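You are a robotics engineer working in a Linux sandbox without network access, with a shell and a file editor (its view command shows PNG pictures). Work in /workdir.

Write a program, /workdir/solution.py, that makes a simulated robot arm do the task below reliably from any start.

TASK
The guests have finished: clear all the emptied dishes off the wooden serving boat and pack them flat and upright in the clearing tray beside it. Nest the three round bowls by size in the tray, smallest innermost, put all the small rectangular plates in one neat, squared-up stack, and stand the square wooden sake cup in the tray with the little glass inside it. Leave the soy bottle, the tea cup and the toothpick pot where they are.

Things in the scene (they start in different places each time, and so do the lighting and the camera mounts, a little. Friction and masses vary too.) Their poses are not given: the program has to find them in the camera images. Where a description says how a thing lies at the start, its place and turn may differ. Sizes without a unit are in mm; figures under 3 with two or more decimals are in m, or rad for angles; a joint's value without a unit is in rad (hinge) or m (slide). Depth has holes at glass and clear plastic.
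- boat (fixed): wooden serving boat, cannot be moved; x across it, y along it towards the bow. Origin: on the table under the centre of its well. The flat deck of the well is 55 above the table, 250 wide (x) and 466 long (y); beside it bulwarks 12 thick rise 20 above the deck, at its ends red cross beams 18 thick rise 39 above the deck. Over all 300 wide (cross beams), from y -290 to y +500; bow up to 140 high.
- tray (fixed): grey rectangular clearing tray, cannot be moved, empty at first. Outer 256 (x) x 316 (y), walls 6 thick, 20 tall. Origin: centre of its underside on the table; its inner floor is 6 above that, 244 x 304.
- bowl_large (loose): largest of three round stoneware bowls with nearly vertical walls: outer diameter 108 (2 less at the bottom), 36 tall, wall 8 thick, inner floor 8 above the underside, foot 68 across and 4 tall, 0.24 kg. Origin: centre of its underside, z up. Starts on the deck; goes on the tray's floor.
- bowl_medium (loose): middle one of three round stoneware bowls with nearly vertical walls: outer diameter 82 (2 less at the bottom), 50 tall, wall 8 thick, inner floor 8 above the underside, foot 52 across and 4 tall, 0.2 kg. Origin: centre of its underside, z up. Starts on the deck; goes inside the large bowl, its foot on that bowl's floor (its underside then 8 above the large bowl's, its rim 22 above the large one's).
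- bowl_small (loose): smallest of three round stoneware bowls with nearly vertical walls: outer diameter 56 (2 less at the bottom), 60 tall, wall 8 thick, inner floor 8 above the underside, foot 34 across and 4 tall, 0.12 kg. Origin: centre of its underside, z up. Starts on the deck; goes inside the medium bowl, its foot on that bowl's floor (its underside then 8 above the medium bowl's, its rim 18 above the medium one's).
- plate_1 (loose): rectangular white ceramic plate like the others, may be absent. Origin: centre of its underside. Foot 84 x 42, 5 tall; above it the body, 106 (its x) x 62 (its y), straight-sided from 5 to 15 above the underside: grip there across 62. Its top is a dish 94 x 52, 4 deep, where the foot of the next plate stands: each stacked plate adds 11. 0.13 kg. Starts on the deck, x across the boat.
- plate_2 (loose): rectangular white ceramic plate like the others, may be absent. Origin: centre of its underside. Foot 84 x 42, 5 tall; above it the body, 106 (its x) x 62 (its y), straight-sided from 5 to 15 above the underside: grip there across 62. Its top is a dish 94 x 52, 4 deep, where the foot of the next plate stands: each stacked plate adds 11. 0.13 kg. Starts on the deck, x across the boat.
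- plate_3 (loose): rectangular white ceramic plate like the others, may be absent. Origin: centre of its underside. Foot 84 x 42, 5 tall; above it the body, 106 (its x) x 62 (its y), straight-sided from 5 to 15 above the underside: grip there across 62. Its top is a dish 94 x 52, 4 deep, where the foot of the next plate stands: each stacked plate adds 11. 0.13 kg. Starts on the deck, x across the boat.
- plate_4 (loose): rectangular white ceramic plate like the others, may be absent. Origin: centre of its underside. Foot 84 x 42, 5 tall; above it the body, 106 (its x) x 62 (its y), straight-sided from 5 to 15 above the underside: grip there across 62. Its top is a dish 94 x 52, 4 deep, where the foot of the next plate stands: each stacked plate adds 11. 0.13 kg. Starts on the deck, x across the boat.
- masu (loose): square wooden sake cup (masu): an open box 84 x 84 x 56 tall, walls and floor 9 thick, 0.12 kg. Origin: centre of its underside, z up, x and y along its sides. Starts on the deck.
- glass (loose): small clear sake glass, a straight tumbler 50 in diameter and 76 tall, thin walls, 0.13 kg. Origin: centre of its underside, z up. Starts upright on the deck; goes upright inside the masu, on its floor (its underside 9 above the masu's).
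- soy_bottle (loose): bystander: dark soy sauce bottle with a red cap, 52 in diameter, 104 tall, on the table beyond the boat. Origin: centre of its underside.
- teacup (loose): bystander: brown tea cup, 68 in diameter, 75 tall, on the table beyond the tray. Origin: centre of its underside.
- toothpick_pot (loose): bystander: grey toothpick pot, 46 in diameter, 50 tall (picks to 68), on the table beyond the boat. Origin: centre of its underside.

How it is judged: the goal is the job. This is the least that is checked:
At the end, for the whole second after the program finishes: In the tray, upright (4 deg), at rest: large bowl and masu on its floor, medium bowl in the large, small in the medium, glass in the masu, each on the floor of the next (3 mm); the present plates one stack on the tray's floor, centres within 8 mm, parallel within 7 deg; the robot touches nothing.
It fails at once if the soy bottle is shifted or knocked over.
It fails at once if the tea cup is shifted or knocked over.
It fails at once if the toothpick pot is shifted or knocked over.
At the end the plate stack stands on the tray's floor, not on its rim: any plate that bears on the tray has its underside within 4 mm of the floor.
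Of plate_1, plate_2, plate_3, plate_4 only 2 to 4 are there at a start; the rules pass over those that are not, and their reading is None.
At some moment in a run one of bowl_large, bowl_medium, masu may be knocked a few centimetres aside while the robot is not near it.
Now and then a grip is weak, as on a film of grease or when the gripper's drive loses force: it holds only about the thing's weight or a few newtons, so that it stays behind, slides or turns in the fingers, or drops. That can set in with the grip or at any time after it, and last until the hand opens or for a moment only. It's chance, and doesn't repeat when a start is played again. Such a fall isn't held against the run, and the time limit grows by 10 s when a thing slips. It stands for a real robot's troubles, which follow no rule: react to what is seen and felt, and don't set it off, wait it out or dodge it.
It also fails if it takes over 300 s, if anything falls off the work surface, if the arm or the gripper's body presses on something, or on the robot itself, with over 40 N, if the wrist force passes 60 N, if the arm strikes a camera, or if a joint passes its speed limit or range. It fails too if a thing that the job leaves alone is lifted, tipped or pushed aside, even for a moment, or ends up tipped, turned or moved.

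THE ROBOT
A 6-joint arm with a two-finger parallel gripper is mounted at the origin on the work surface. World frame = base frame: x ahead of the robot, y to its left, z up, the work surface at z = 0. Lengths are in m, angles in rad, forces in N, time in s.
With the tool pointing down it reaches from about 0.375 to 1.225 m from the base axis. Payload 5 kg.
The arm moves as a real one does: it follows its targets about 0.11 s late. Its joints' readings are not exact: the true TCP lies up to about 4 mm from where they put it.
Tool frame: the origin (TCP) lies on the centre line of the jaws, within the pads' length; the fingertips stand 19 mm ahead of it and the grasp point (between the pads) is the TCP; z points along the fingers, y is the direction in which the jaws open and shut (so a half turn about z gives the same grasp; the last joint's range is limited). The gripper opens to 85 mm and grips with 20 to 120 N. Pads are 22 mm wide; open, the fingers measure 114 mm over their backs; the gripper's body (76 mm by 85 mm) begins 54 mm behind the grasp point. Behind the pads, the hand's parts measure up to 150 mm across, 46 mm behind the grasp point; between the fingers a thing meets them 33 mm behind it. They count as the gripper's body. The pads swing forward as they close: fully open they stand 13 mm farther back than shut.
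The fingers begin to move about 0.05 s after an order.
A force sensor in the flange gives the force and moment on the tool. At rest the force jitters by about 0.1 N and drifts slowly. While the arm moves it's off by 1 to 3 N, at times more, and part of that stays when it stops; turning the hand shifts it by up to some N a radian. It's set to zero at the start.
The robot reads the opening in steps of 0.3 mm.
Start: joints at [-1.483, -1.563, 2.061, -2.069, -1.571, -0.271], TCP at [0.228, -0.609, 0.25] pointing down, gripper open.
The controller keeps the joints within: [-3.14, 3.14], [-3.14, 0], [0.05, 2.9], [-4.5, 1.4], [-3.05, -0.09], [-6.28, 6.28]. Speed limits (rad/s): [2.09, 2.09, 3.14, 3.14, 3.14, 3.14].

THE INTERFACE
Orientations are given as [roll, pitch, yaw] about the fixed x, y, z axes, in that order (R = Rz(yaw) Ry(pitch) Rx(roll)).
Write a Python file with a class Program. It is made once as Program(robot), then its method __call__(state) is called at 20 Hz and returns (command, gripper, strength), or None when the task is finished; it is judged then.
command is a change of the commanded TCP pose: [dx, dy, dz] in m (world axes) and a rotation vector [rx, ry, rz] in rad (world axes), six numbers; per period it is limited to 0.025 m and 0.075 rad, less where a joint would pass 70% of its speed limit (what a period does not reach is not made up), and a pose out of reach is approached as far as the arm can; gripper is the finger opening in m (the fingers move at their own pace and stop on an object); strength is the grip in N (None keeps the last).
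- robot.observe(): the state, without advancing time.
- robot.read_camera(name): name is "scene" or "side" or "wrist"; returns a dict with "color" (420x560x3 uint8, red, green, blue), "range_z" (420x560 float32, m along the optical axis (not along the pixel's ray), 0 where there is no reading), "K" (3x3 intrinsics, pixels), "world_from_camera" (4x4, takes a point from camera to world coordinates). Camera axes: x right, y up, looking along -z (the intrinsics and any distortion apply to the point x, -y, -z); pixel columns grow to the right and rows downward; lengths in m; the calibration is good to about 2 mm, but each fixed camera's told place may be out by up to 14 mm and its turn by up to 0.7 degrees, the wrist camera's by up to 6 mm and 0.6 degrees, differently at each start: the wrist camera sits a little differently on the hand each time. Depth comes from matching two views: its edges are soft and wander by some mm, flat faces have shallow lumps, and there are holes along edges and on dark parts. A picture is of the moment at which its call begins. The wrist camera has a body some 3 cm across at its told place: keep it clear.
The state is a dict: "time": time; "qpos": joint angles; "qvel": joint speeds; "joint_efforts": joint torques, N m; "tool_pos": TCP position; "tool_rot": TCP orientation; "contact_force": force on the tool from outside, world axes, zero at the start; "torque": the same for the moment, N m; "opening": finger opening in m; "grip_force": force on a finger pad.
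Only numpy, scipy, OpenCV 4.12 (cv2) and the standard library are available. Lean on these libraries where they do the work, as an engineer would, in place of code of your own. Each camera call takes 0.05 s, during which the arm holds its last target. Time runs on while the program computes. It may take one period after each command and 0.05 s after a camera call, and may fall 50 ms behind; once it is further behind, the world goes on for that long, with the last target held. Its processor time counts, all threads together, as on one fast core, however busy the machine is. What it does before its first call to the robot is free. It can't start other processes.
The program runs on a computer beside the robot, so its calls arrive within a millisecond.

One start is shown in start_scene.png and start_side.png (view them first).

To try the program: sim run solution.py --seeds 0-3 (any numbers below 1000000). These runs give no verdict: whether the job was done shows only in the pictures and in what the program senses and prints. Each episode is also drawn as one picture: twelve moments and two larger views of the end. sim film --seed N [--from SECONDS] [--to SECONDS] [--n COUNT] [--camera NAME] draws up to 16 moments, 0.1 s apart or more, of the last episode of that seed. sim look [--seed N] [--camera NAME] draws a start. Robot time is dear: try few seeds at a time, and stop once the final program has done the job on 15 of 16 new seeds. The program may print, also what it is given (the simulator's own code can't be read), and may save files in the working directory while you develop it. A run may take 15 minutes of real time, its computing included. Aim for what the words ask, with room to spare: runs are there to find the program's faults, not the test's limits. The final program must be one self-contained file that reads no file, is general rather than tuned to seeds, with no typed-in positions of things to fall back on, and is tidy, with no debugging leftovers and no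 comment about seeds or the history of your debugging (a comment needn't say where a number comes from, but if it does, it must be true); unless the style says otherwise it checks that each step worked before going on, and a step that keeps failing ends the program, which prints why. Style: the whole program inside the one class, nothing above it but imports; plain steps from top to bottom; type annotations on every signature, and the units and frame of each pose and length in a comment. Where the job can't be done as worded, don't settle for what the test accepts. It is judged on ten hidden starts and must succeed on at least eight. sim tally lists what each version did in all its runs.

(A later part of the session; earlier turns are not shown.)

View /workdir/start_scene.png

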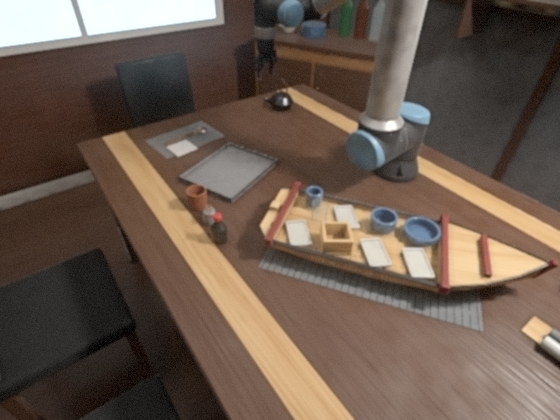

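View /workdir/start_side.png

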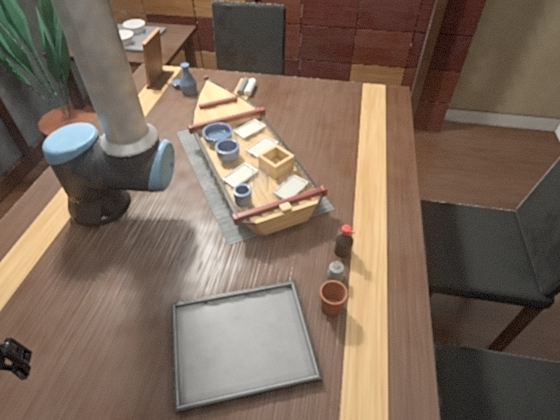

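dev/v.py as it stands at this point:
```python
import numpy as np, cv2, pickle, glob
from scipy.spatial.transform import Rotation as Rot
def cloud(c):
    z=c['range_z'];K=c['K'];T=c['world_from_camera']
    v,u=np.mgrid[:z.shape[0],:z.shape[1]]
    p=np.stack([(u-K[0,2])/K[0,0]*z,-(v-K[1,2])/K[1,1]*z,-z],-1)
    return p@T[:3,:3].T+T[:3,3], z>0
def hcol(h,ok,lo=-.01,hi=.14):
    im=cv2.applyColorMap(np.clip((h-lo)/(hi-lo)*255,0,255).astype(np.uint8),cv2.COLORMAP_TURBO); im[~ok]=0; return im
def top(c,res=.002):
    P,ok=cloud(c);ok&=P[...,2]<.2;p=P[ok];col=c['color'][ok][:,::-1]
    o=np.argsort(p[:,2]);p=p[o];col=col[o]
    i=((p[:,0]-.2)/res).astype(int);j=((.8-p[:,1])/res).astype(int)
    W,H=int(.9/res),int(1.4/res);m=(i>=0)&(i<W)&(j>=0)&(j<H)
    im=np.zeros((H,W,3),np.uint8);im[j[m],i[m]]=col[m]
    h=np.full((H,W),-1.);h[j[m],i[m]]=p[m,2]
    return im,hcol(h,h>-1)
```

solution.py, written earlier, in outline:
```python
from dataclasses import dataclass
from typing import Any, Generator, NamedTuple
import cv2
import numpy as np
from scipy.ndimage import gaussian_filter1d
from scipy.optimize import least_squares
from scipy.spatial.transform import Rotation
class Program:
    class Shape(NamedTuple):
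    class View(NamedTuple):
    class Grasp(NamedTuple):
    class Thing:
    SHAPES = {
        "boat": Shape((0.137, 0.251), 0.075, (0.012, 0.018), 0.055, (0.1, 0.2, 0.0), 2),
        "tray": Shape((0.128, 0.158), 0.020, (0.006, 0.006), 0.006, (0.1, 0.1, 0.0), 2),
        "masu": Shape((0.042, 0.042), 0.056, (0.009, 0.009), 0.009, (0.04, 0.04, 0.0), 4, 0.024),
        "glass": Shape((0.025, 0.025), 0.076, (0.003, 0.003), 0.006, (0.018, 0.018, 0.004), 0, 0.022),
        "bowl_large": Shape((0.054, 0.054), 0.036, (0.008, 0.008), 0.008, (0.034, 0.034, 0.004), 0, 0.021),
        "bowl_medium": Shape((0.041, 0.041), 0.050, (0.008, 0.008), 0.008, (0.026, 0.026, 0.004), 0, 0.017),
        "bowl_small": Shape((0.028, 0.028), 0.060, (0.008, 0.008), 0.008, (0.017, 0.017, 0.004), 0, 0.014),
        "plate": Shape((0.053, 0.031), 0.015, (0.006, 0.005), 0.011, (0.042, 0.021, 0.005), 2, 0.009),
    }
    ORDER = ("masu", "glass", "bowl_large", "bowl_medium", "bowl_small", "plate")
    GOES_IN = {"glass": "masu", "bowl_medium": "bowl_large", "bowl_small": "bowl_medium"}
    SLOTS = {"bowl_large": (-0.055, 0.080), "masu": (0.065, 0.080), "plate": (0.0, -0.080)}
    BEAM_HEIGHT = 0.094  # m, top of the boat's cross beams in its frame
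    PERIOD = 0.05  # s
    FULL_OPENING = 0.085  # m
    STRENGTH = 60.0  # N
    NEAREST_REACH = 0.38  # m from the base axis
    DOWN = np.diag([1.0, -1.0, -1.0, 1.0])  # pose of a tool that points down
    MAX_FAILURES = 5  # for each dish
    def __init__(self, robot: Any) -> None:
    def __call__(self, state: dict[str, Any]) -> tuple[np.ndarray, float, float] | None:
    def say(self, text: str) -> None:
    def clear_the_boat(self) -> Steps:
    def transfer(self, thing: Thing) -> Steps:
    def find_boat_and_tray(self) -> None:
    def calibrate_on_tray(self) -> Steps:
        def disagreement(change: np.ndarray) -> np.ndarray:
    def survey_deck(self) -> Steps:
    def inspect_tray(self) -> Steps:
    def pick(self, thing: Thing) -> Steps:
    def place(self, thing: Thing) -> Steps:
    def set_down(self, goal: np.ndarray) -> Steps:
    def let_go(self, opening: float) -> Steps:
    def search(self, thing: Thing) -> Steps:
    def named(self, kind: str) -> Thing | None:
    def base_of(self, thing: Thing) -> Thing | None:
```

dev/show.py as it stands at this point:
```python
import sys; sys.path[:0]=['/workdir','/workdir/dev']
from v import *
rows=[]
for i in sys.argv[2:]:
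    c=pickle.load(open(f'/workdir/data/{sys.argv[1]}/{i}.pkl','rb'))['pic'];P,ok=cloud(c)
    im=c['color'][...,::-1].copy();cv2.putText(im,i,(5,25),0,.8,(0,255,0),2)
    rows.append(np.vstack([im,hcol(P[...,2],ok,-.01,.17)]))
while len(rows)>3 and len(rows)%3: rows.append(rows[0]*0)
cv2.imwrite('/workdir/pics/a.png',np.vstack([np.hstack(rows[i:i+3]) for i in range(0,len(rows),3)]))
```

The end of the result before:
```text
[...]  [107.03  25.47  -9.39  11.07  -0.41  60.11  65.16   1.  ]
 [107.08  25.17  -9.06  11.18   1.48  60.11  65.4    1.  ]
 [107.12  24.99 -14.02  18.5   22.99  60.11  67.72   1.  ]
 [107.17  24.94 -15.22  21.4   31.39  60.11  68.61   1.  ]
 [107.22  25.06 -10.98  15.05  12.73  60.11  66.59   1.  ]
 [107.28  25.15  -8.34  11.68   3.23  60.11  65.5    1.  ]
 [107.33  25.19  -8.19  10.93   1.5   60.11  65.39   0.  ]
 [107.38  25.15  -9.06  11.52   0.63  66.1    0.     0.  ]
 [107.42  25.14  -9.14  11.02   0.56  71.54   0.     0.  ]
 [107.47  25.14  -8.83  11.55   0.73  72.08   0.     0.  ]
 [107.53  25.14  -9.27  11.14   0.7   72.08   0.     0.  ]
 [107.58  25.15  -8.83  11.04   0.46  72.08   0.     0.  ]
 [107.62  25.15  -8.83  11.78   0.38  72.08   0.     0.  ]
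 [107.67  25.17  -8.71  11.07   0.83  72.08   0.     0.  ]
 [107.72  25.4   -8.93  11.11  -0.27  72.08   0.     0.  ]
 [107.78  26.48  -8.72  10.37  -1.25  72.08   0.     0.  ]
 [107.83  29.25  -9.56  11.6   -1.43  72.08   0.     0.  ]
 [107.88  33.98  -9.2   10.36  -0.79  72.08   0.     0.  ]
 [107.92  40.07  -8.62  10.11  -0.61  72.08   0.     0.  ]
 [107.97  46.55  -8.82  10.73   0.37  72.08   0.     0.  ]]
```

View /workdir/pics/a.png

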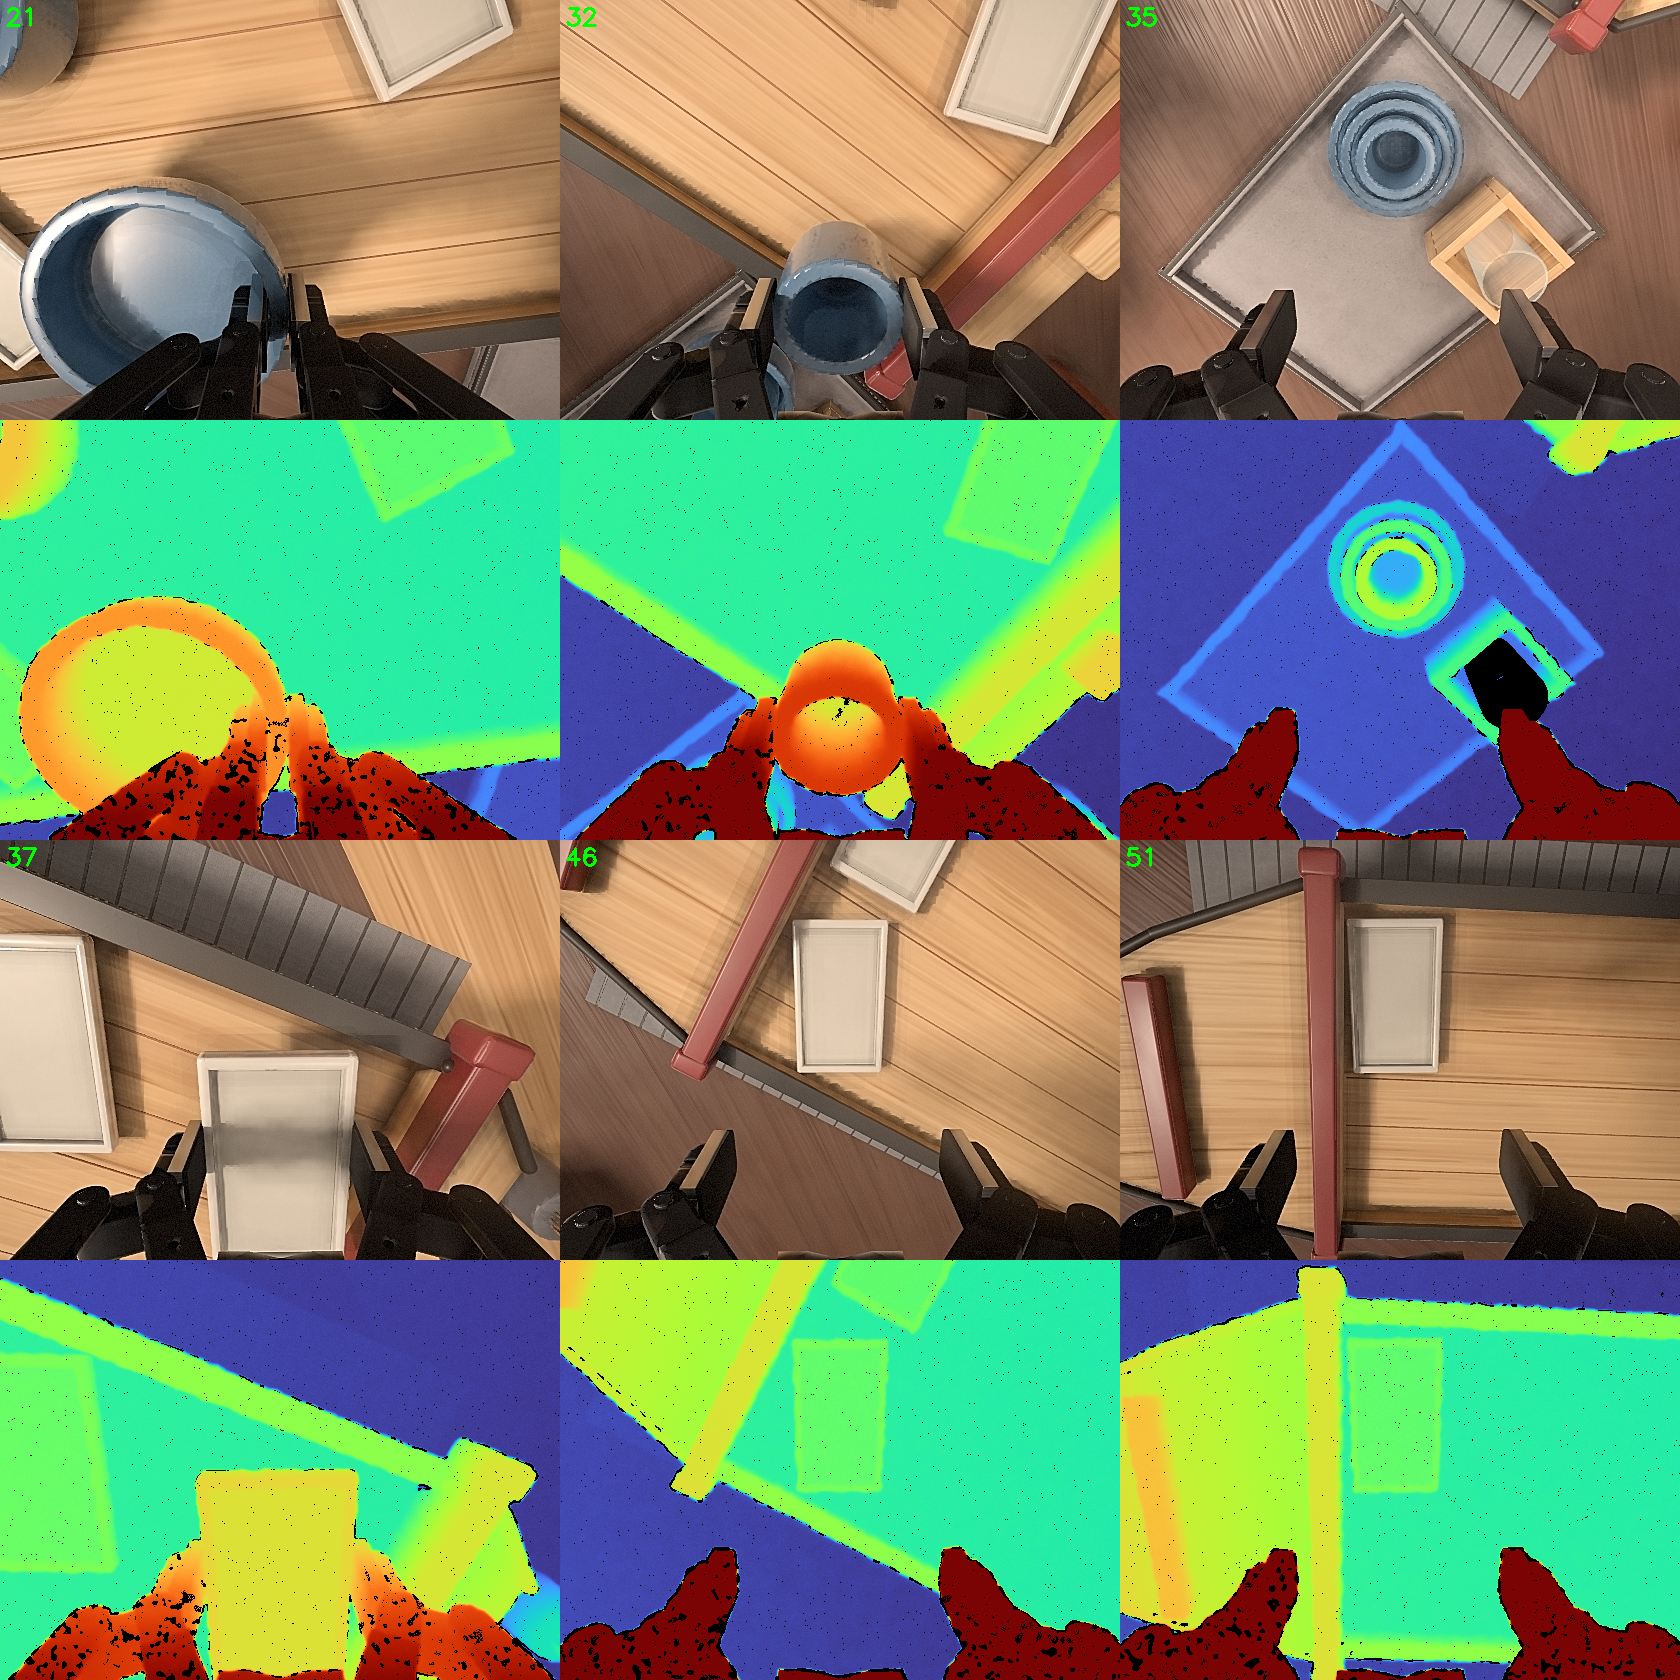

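```bash
cd /workdir; cat > dev/lib.py <<'E'
import sys,time; sys.path[:0]=['/workdir','/workdir/dev']
from v import *
from solution import Program
cv2.setNumThreads(1)
np.set_printoptions(precision=3,suppress=True,linewidth=150)
class R:
    def read_camera(s,n): return s.pic
r=R();p=Program(r)
def f(T): return None if T is None else np.r_[T[:3,3]*1000,np.degrees([p.yaw(T),p.tilt(T)])].round(1)
def load(run,i):
    e=pickle.load(open(f'/workdir/data/{run}/{i}.pkl','rb'));r.pic=e['pic'];p.state=e['st'];p.hand_eye=e['he'];p.boat=e['boat'];p.tray=e['tray']
    p.things=[p.Thing(k,T,l) for k,T,l in e['things']];p.held=None if e['held'] is None else p.things[e['held']];p.in_hand=e['in_hand'];p.stack=[p.things[j] for j in e['stack']]
    p.command=p.tool();p.opening=p.state['opening'];p.held_width=p.opening
    try: p.scenery=pickle.load(open(f'/workdir/data/{run}/trace.pkl','rb'))['scenery']
    except Exception: pass
    return e
def overlay(v,things,k=3):
    im=cv2.resize(r.pic['color'][...,::-1],None,fx=k,fy=k,interpolation=cv2.INTER_CUBIC)
    for t in things:
        s=p.SHAPES[t.kind]
        for h,z in((s.half,s.height),(np.subtract(s.half,s.wall),s.height),(s.half,s.foot[2])):
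            a=np.linspace(0,6.28,80);q=np.c_[np.cos(a),np.sin(a)] if not s.turns else np.array([[1,1],[1,-1],[-1,-1],[-1,1.]])
            q=p.project(v,p.apply(np.linalg.inv(v.camera)@t.pose,np.c_[q*h,np.full(len(q),z)]))
            cv2.polylines(im,[(((q+.5)*k-.5)*16).astype(np.int32)],True,(0,0,255) if t.lost else (0,255,0),1,cv2.LINE_AA,4)
    return im
def crop(im,v,t,k=3,w=270):
    c=(p.project(v,p.apply(np.linalg.inv(v.camera)@t.pose,np.array([[0,0,p.SHAPES[t.kind].height]])))[0]*k).astype(int)
    return cv2.copyMakeBorder(im,w,w,w,w,0)[c[1]:c[1]+2*w,c[0]:c[0]+2*w]
E
python3 - <<'E'
exec(open('dev/lib.py').read())
ims=[]
for i,j in((31,8),(32,8),(35,8),(20,2),(21,2),(24,2),(36,6),(37,6),(40,7)):
    load('3420',i)
    if j in(6,7): j=[k for k,t in enumerate(p.things) if t.kind=='plate' and (abs(t.pose[0,3]-.703)<.01 or t.pose[1,3]<-.2)][0]
    t=p.things[j];v=p.look(None if p.held else t);print(i,f(np.linalg.inv(p.tool())@t.pose))
    ims.append(crop(overlay(v,[t]),v,t))
cv2.imwrite('pics/b.png',np.vstack([np.hstack(ims[i:i+3]) for i in(0,3,6)]))
for i in range(13,22):
    load('3420',i);v=p.capture('wrist');print(i,p.state['time'],p.agreement(v,'bowl_medium',p.things[3].pose))
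E
```

View /workdir/pics/b.png

```text
31 [ 42.1  -0.2 179.5  75.  179.3]
32 [ -2.1   1.3  61.6  75.  178.4]
35 [ 42.3   1.3 179.5  75.  179.5]
20 [ 40.7   0.3 156.9  30.  179.5]
21 [ -0.5 -47.1  35.8  30.  178.6]
24 [ 41.9  -1.5 155.4  30.  179.4]
36 [ 41.9   1.3 133.7   0.1 179.6]
37 [-13.    0.2  20.3  -0.5 179.5]
40 [ 41.1   0.5 134.4  -0.7 179.6]
13 35.1667 (np.float64(1.0), np.float64(0.003003003003003003))
14 38.6667 (np.float64(0.0), np.float64(0.0))
15 41.2667 (np.float64(1.0), np.float64(0.0029940119760479044))
16 44.6667 (np.float64(0.0), np.float64(0.0))
17 47.1167 (np.float64(0.0), np.float64(0.0))
18 48.1667 (np.float64(0.0), np.float64(0.0))
19 53.3667 (np.float64(0.0), np.float64(0.0))
20 55.2667 (np.float64(0.0), np.float64(0.16728624535315986))
21 58.8167 (np.float64(0.043478260869565216), np.float64(0.5130111524163569))
```

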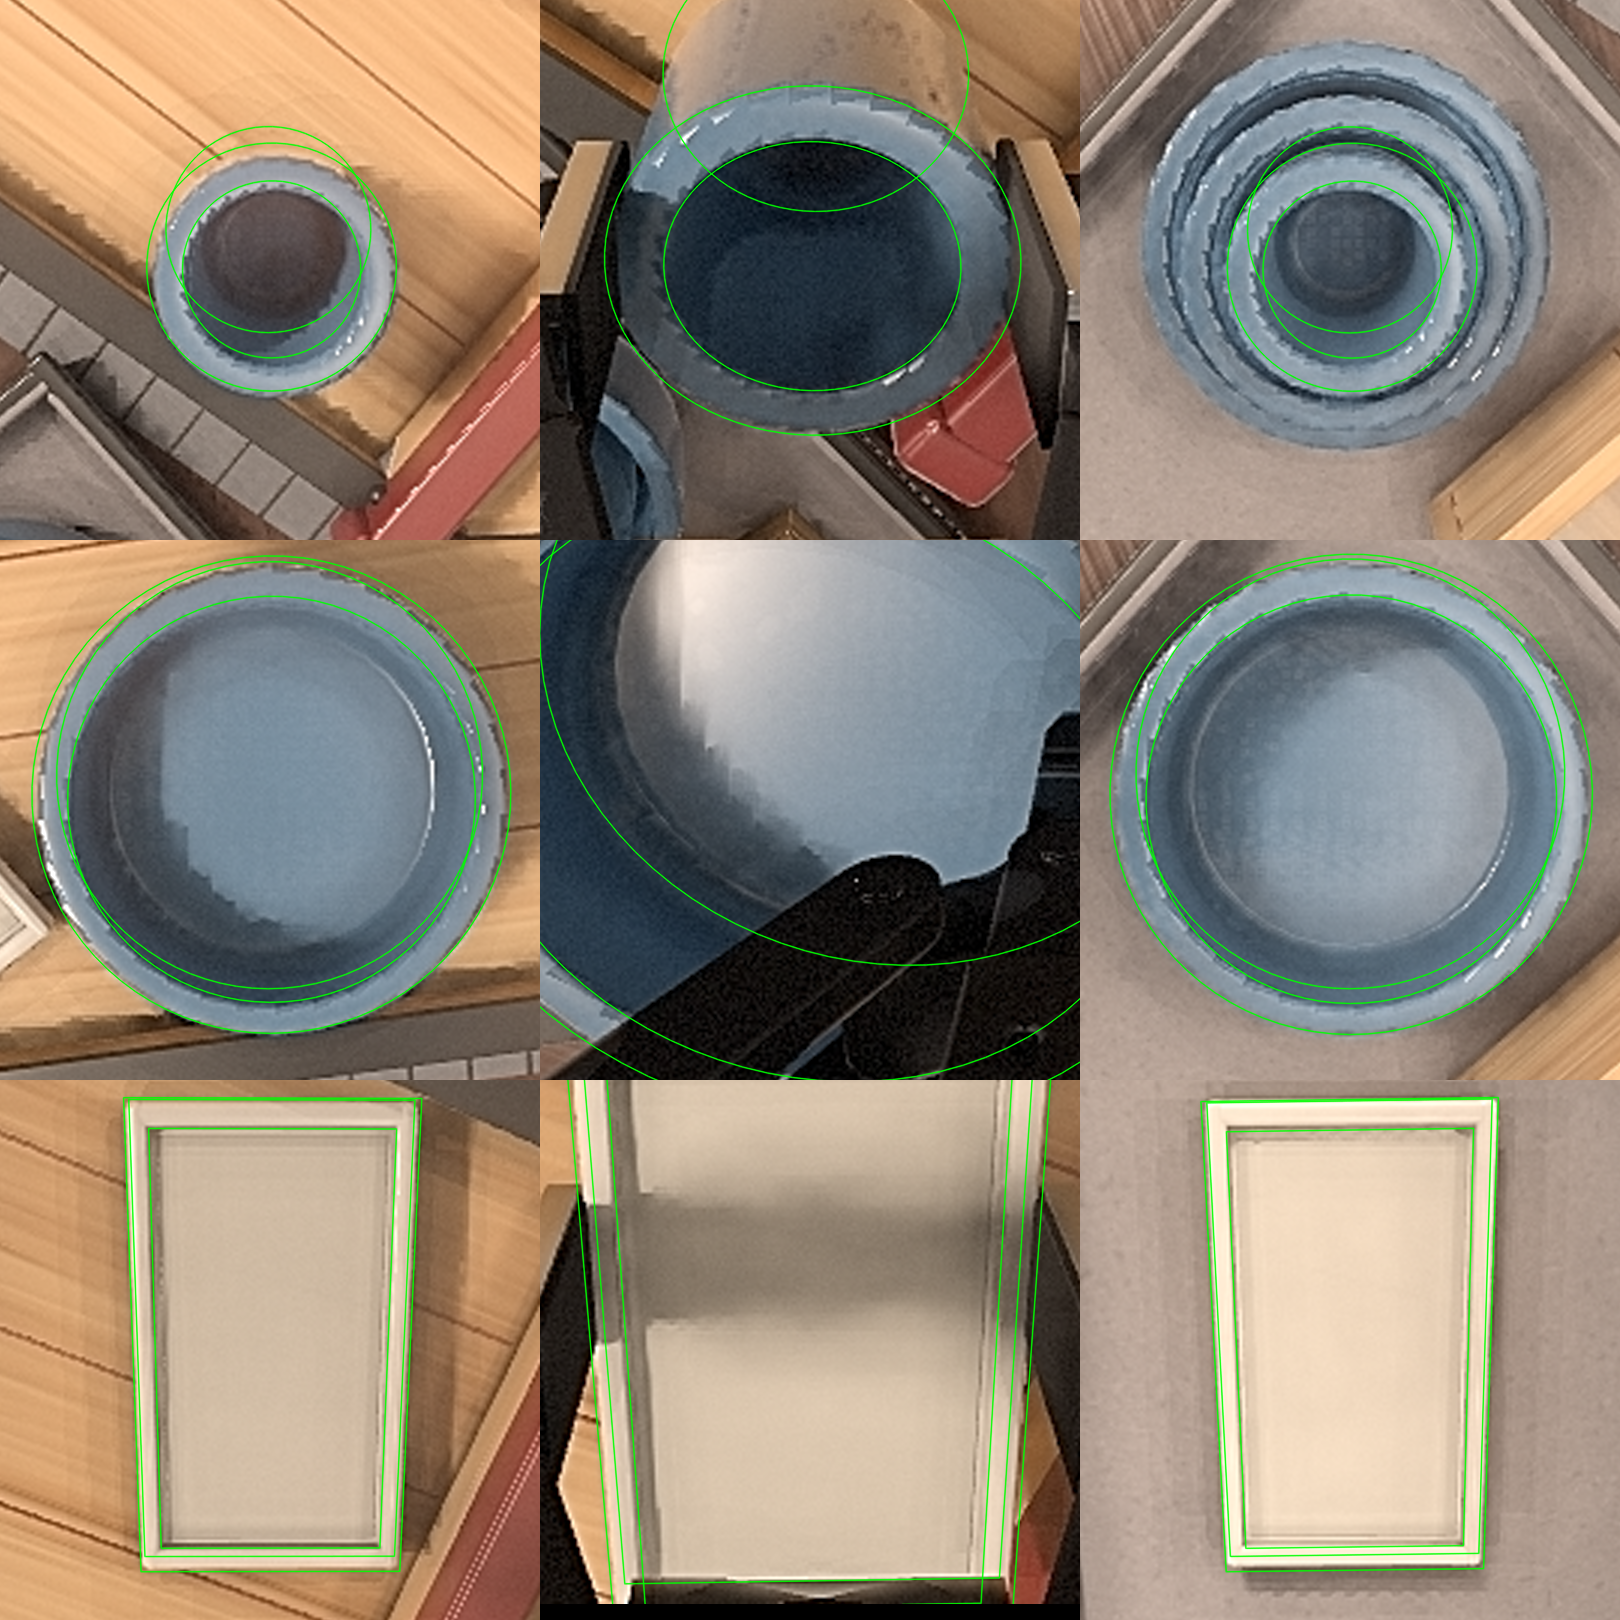

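```bash
cd /workdir; python3 - <<'E'
exec(open('dev/lib.py').read())
from scipy.optimize import least_squares
ims=[]
for i,j in((20,2),(21,2),(26,3),(27,3),(31,8),(32,8)):
    load('3420',i);t=p.things[j];v=p.look(None if p.held else t);s=p.SHAPES[t.kind]
    L=p.apply(np.linalg.inv(t.pose),p.near(v.points,t.pose[:3,3],.07))
    top=L[(abs(L[:,2]-s.height)<.0012)&(abs(np.hypot(L[:,0],L[:,1])-s.half[0]+.004)<.008)]
    c=least_squares(lambda c:np.hypot(top[:,0]-c[0],top[:,1]-c[1])-c[2],[0,0,s.half[0]-.004]).x;print(t.kind,c*1000)
    if p.held is None: L[:,:2]-=c[:2]
    im=np.zeros((560,560,3),np.uint8);rr=np.hypot(L[:,0],L[:,1])
    g=np.mgrid[0:560,0:560].reshape(2,-1).T;d=p.distance(np.c_[g[:,1]/8000,g[:,0]*0,(540-g[:,0])/8000],t.kind).reshape(560,560);im[d<0]=(90,40,0)
    x=(rr*8000).astype(int);y=(540-L[:,2]*8000).astype(int);m=(x<560)&(y>=0)&(y<560);im[y[m],x[m]]=255;ims.append(im)
cv2.imwrite('pics/b.png',np.vstack([np.hstack(ims[0::2]),np.hstack(ims[1::2])]))
E
```

View /workdir/pics/b.png

```text
bowl_large [-0.452 -0.674 48.96 ]
bowl_large [ 0.82   0.577 49.329]
bowl_medium [ 1.313 -1.349 36.099]
bowl_medium [-0.509  0.386 36.631]
bowl_small [ 0.527 -1.687 23.38 ]
bowl_small [ 0.392  1.182 23.307]
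```

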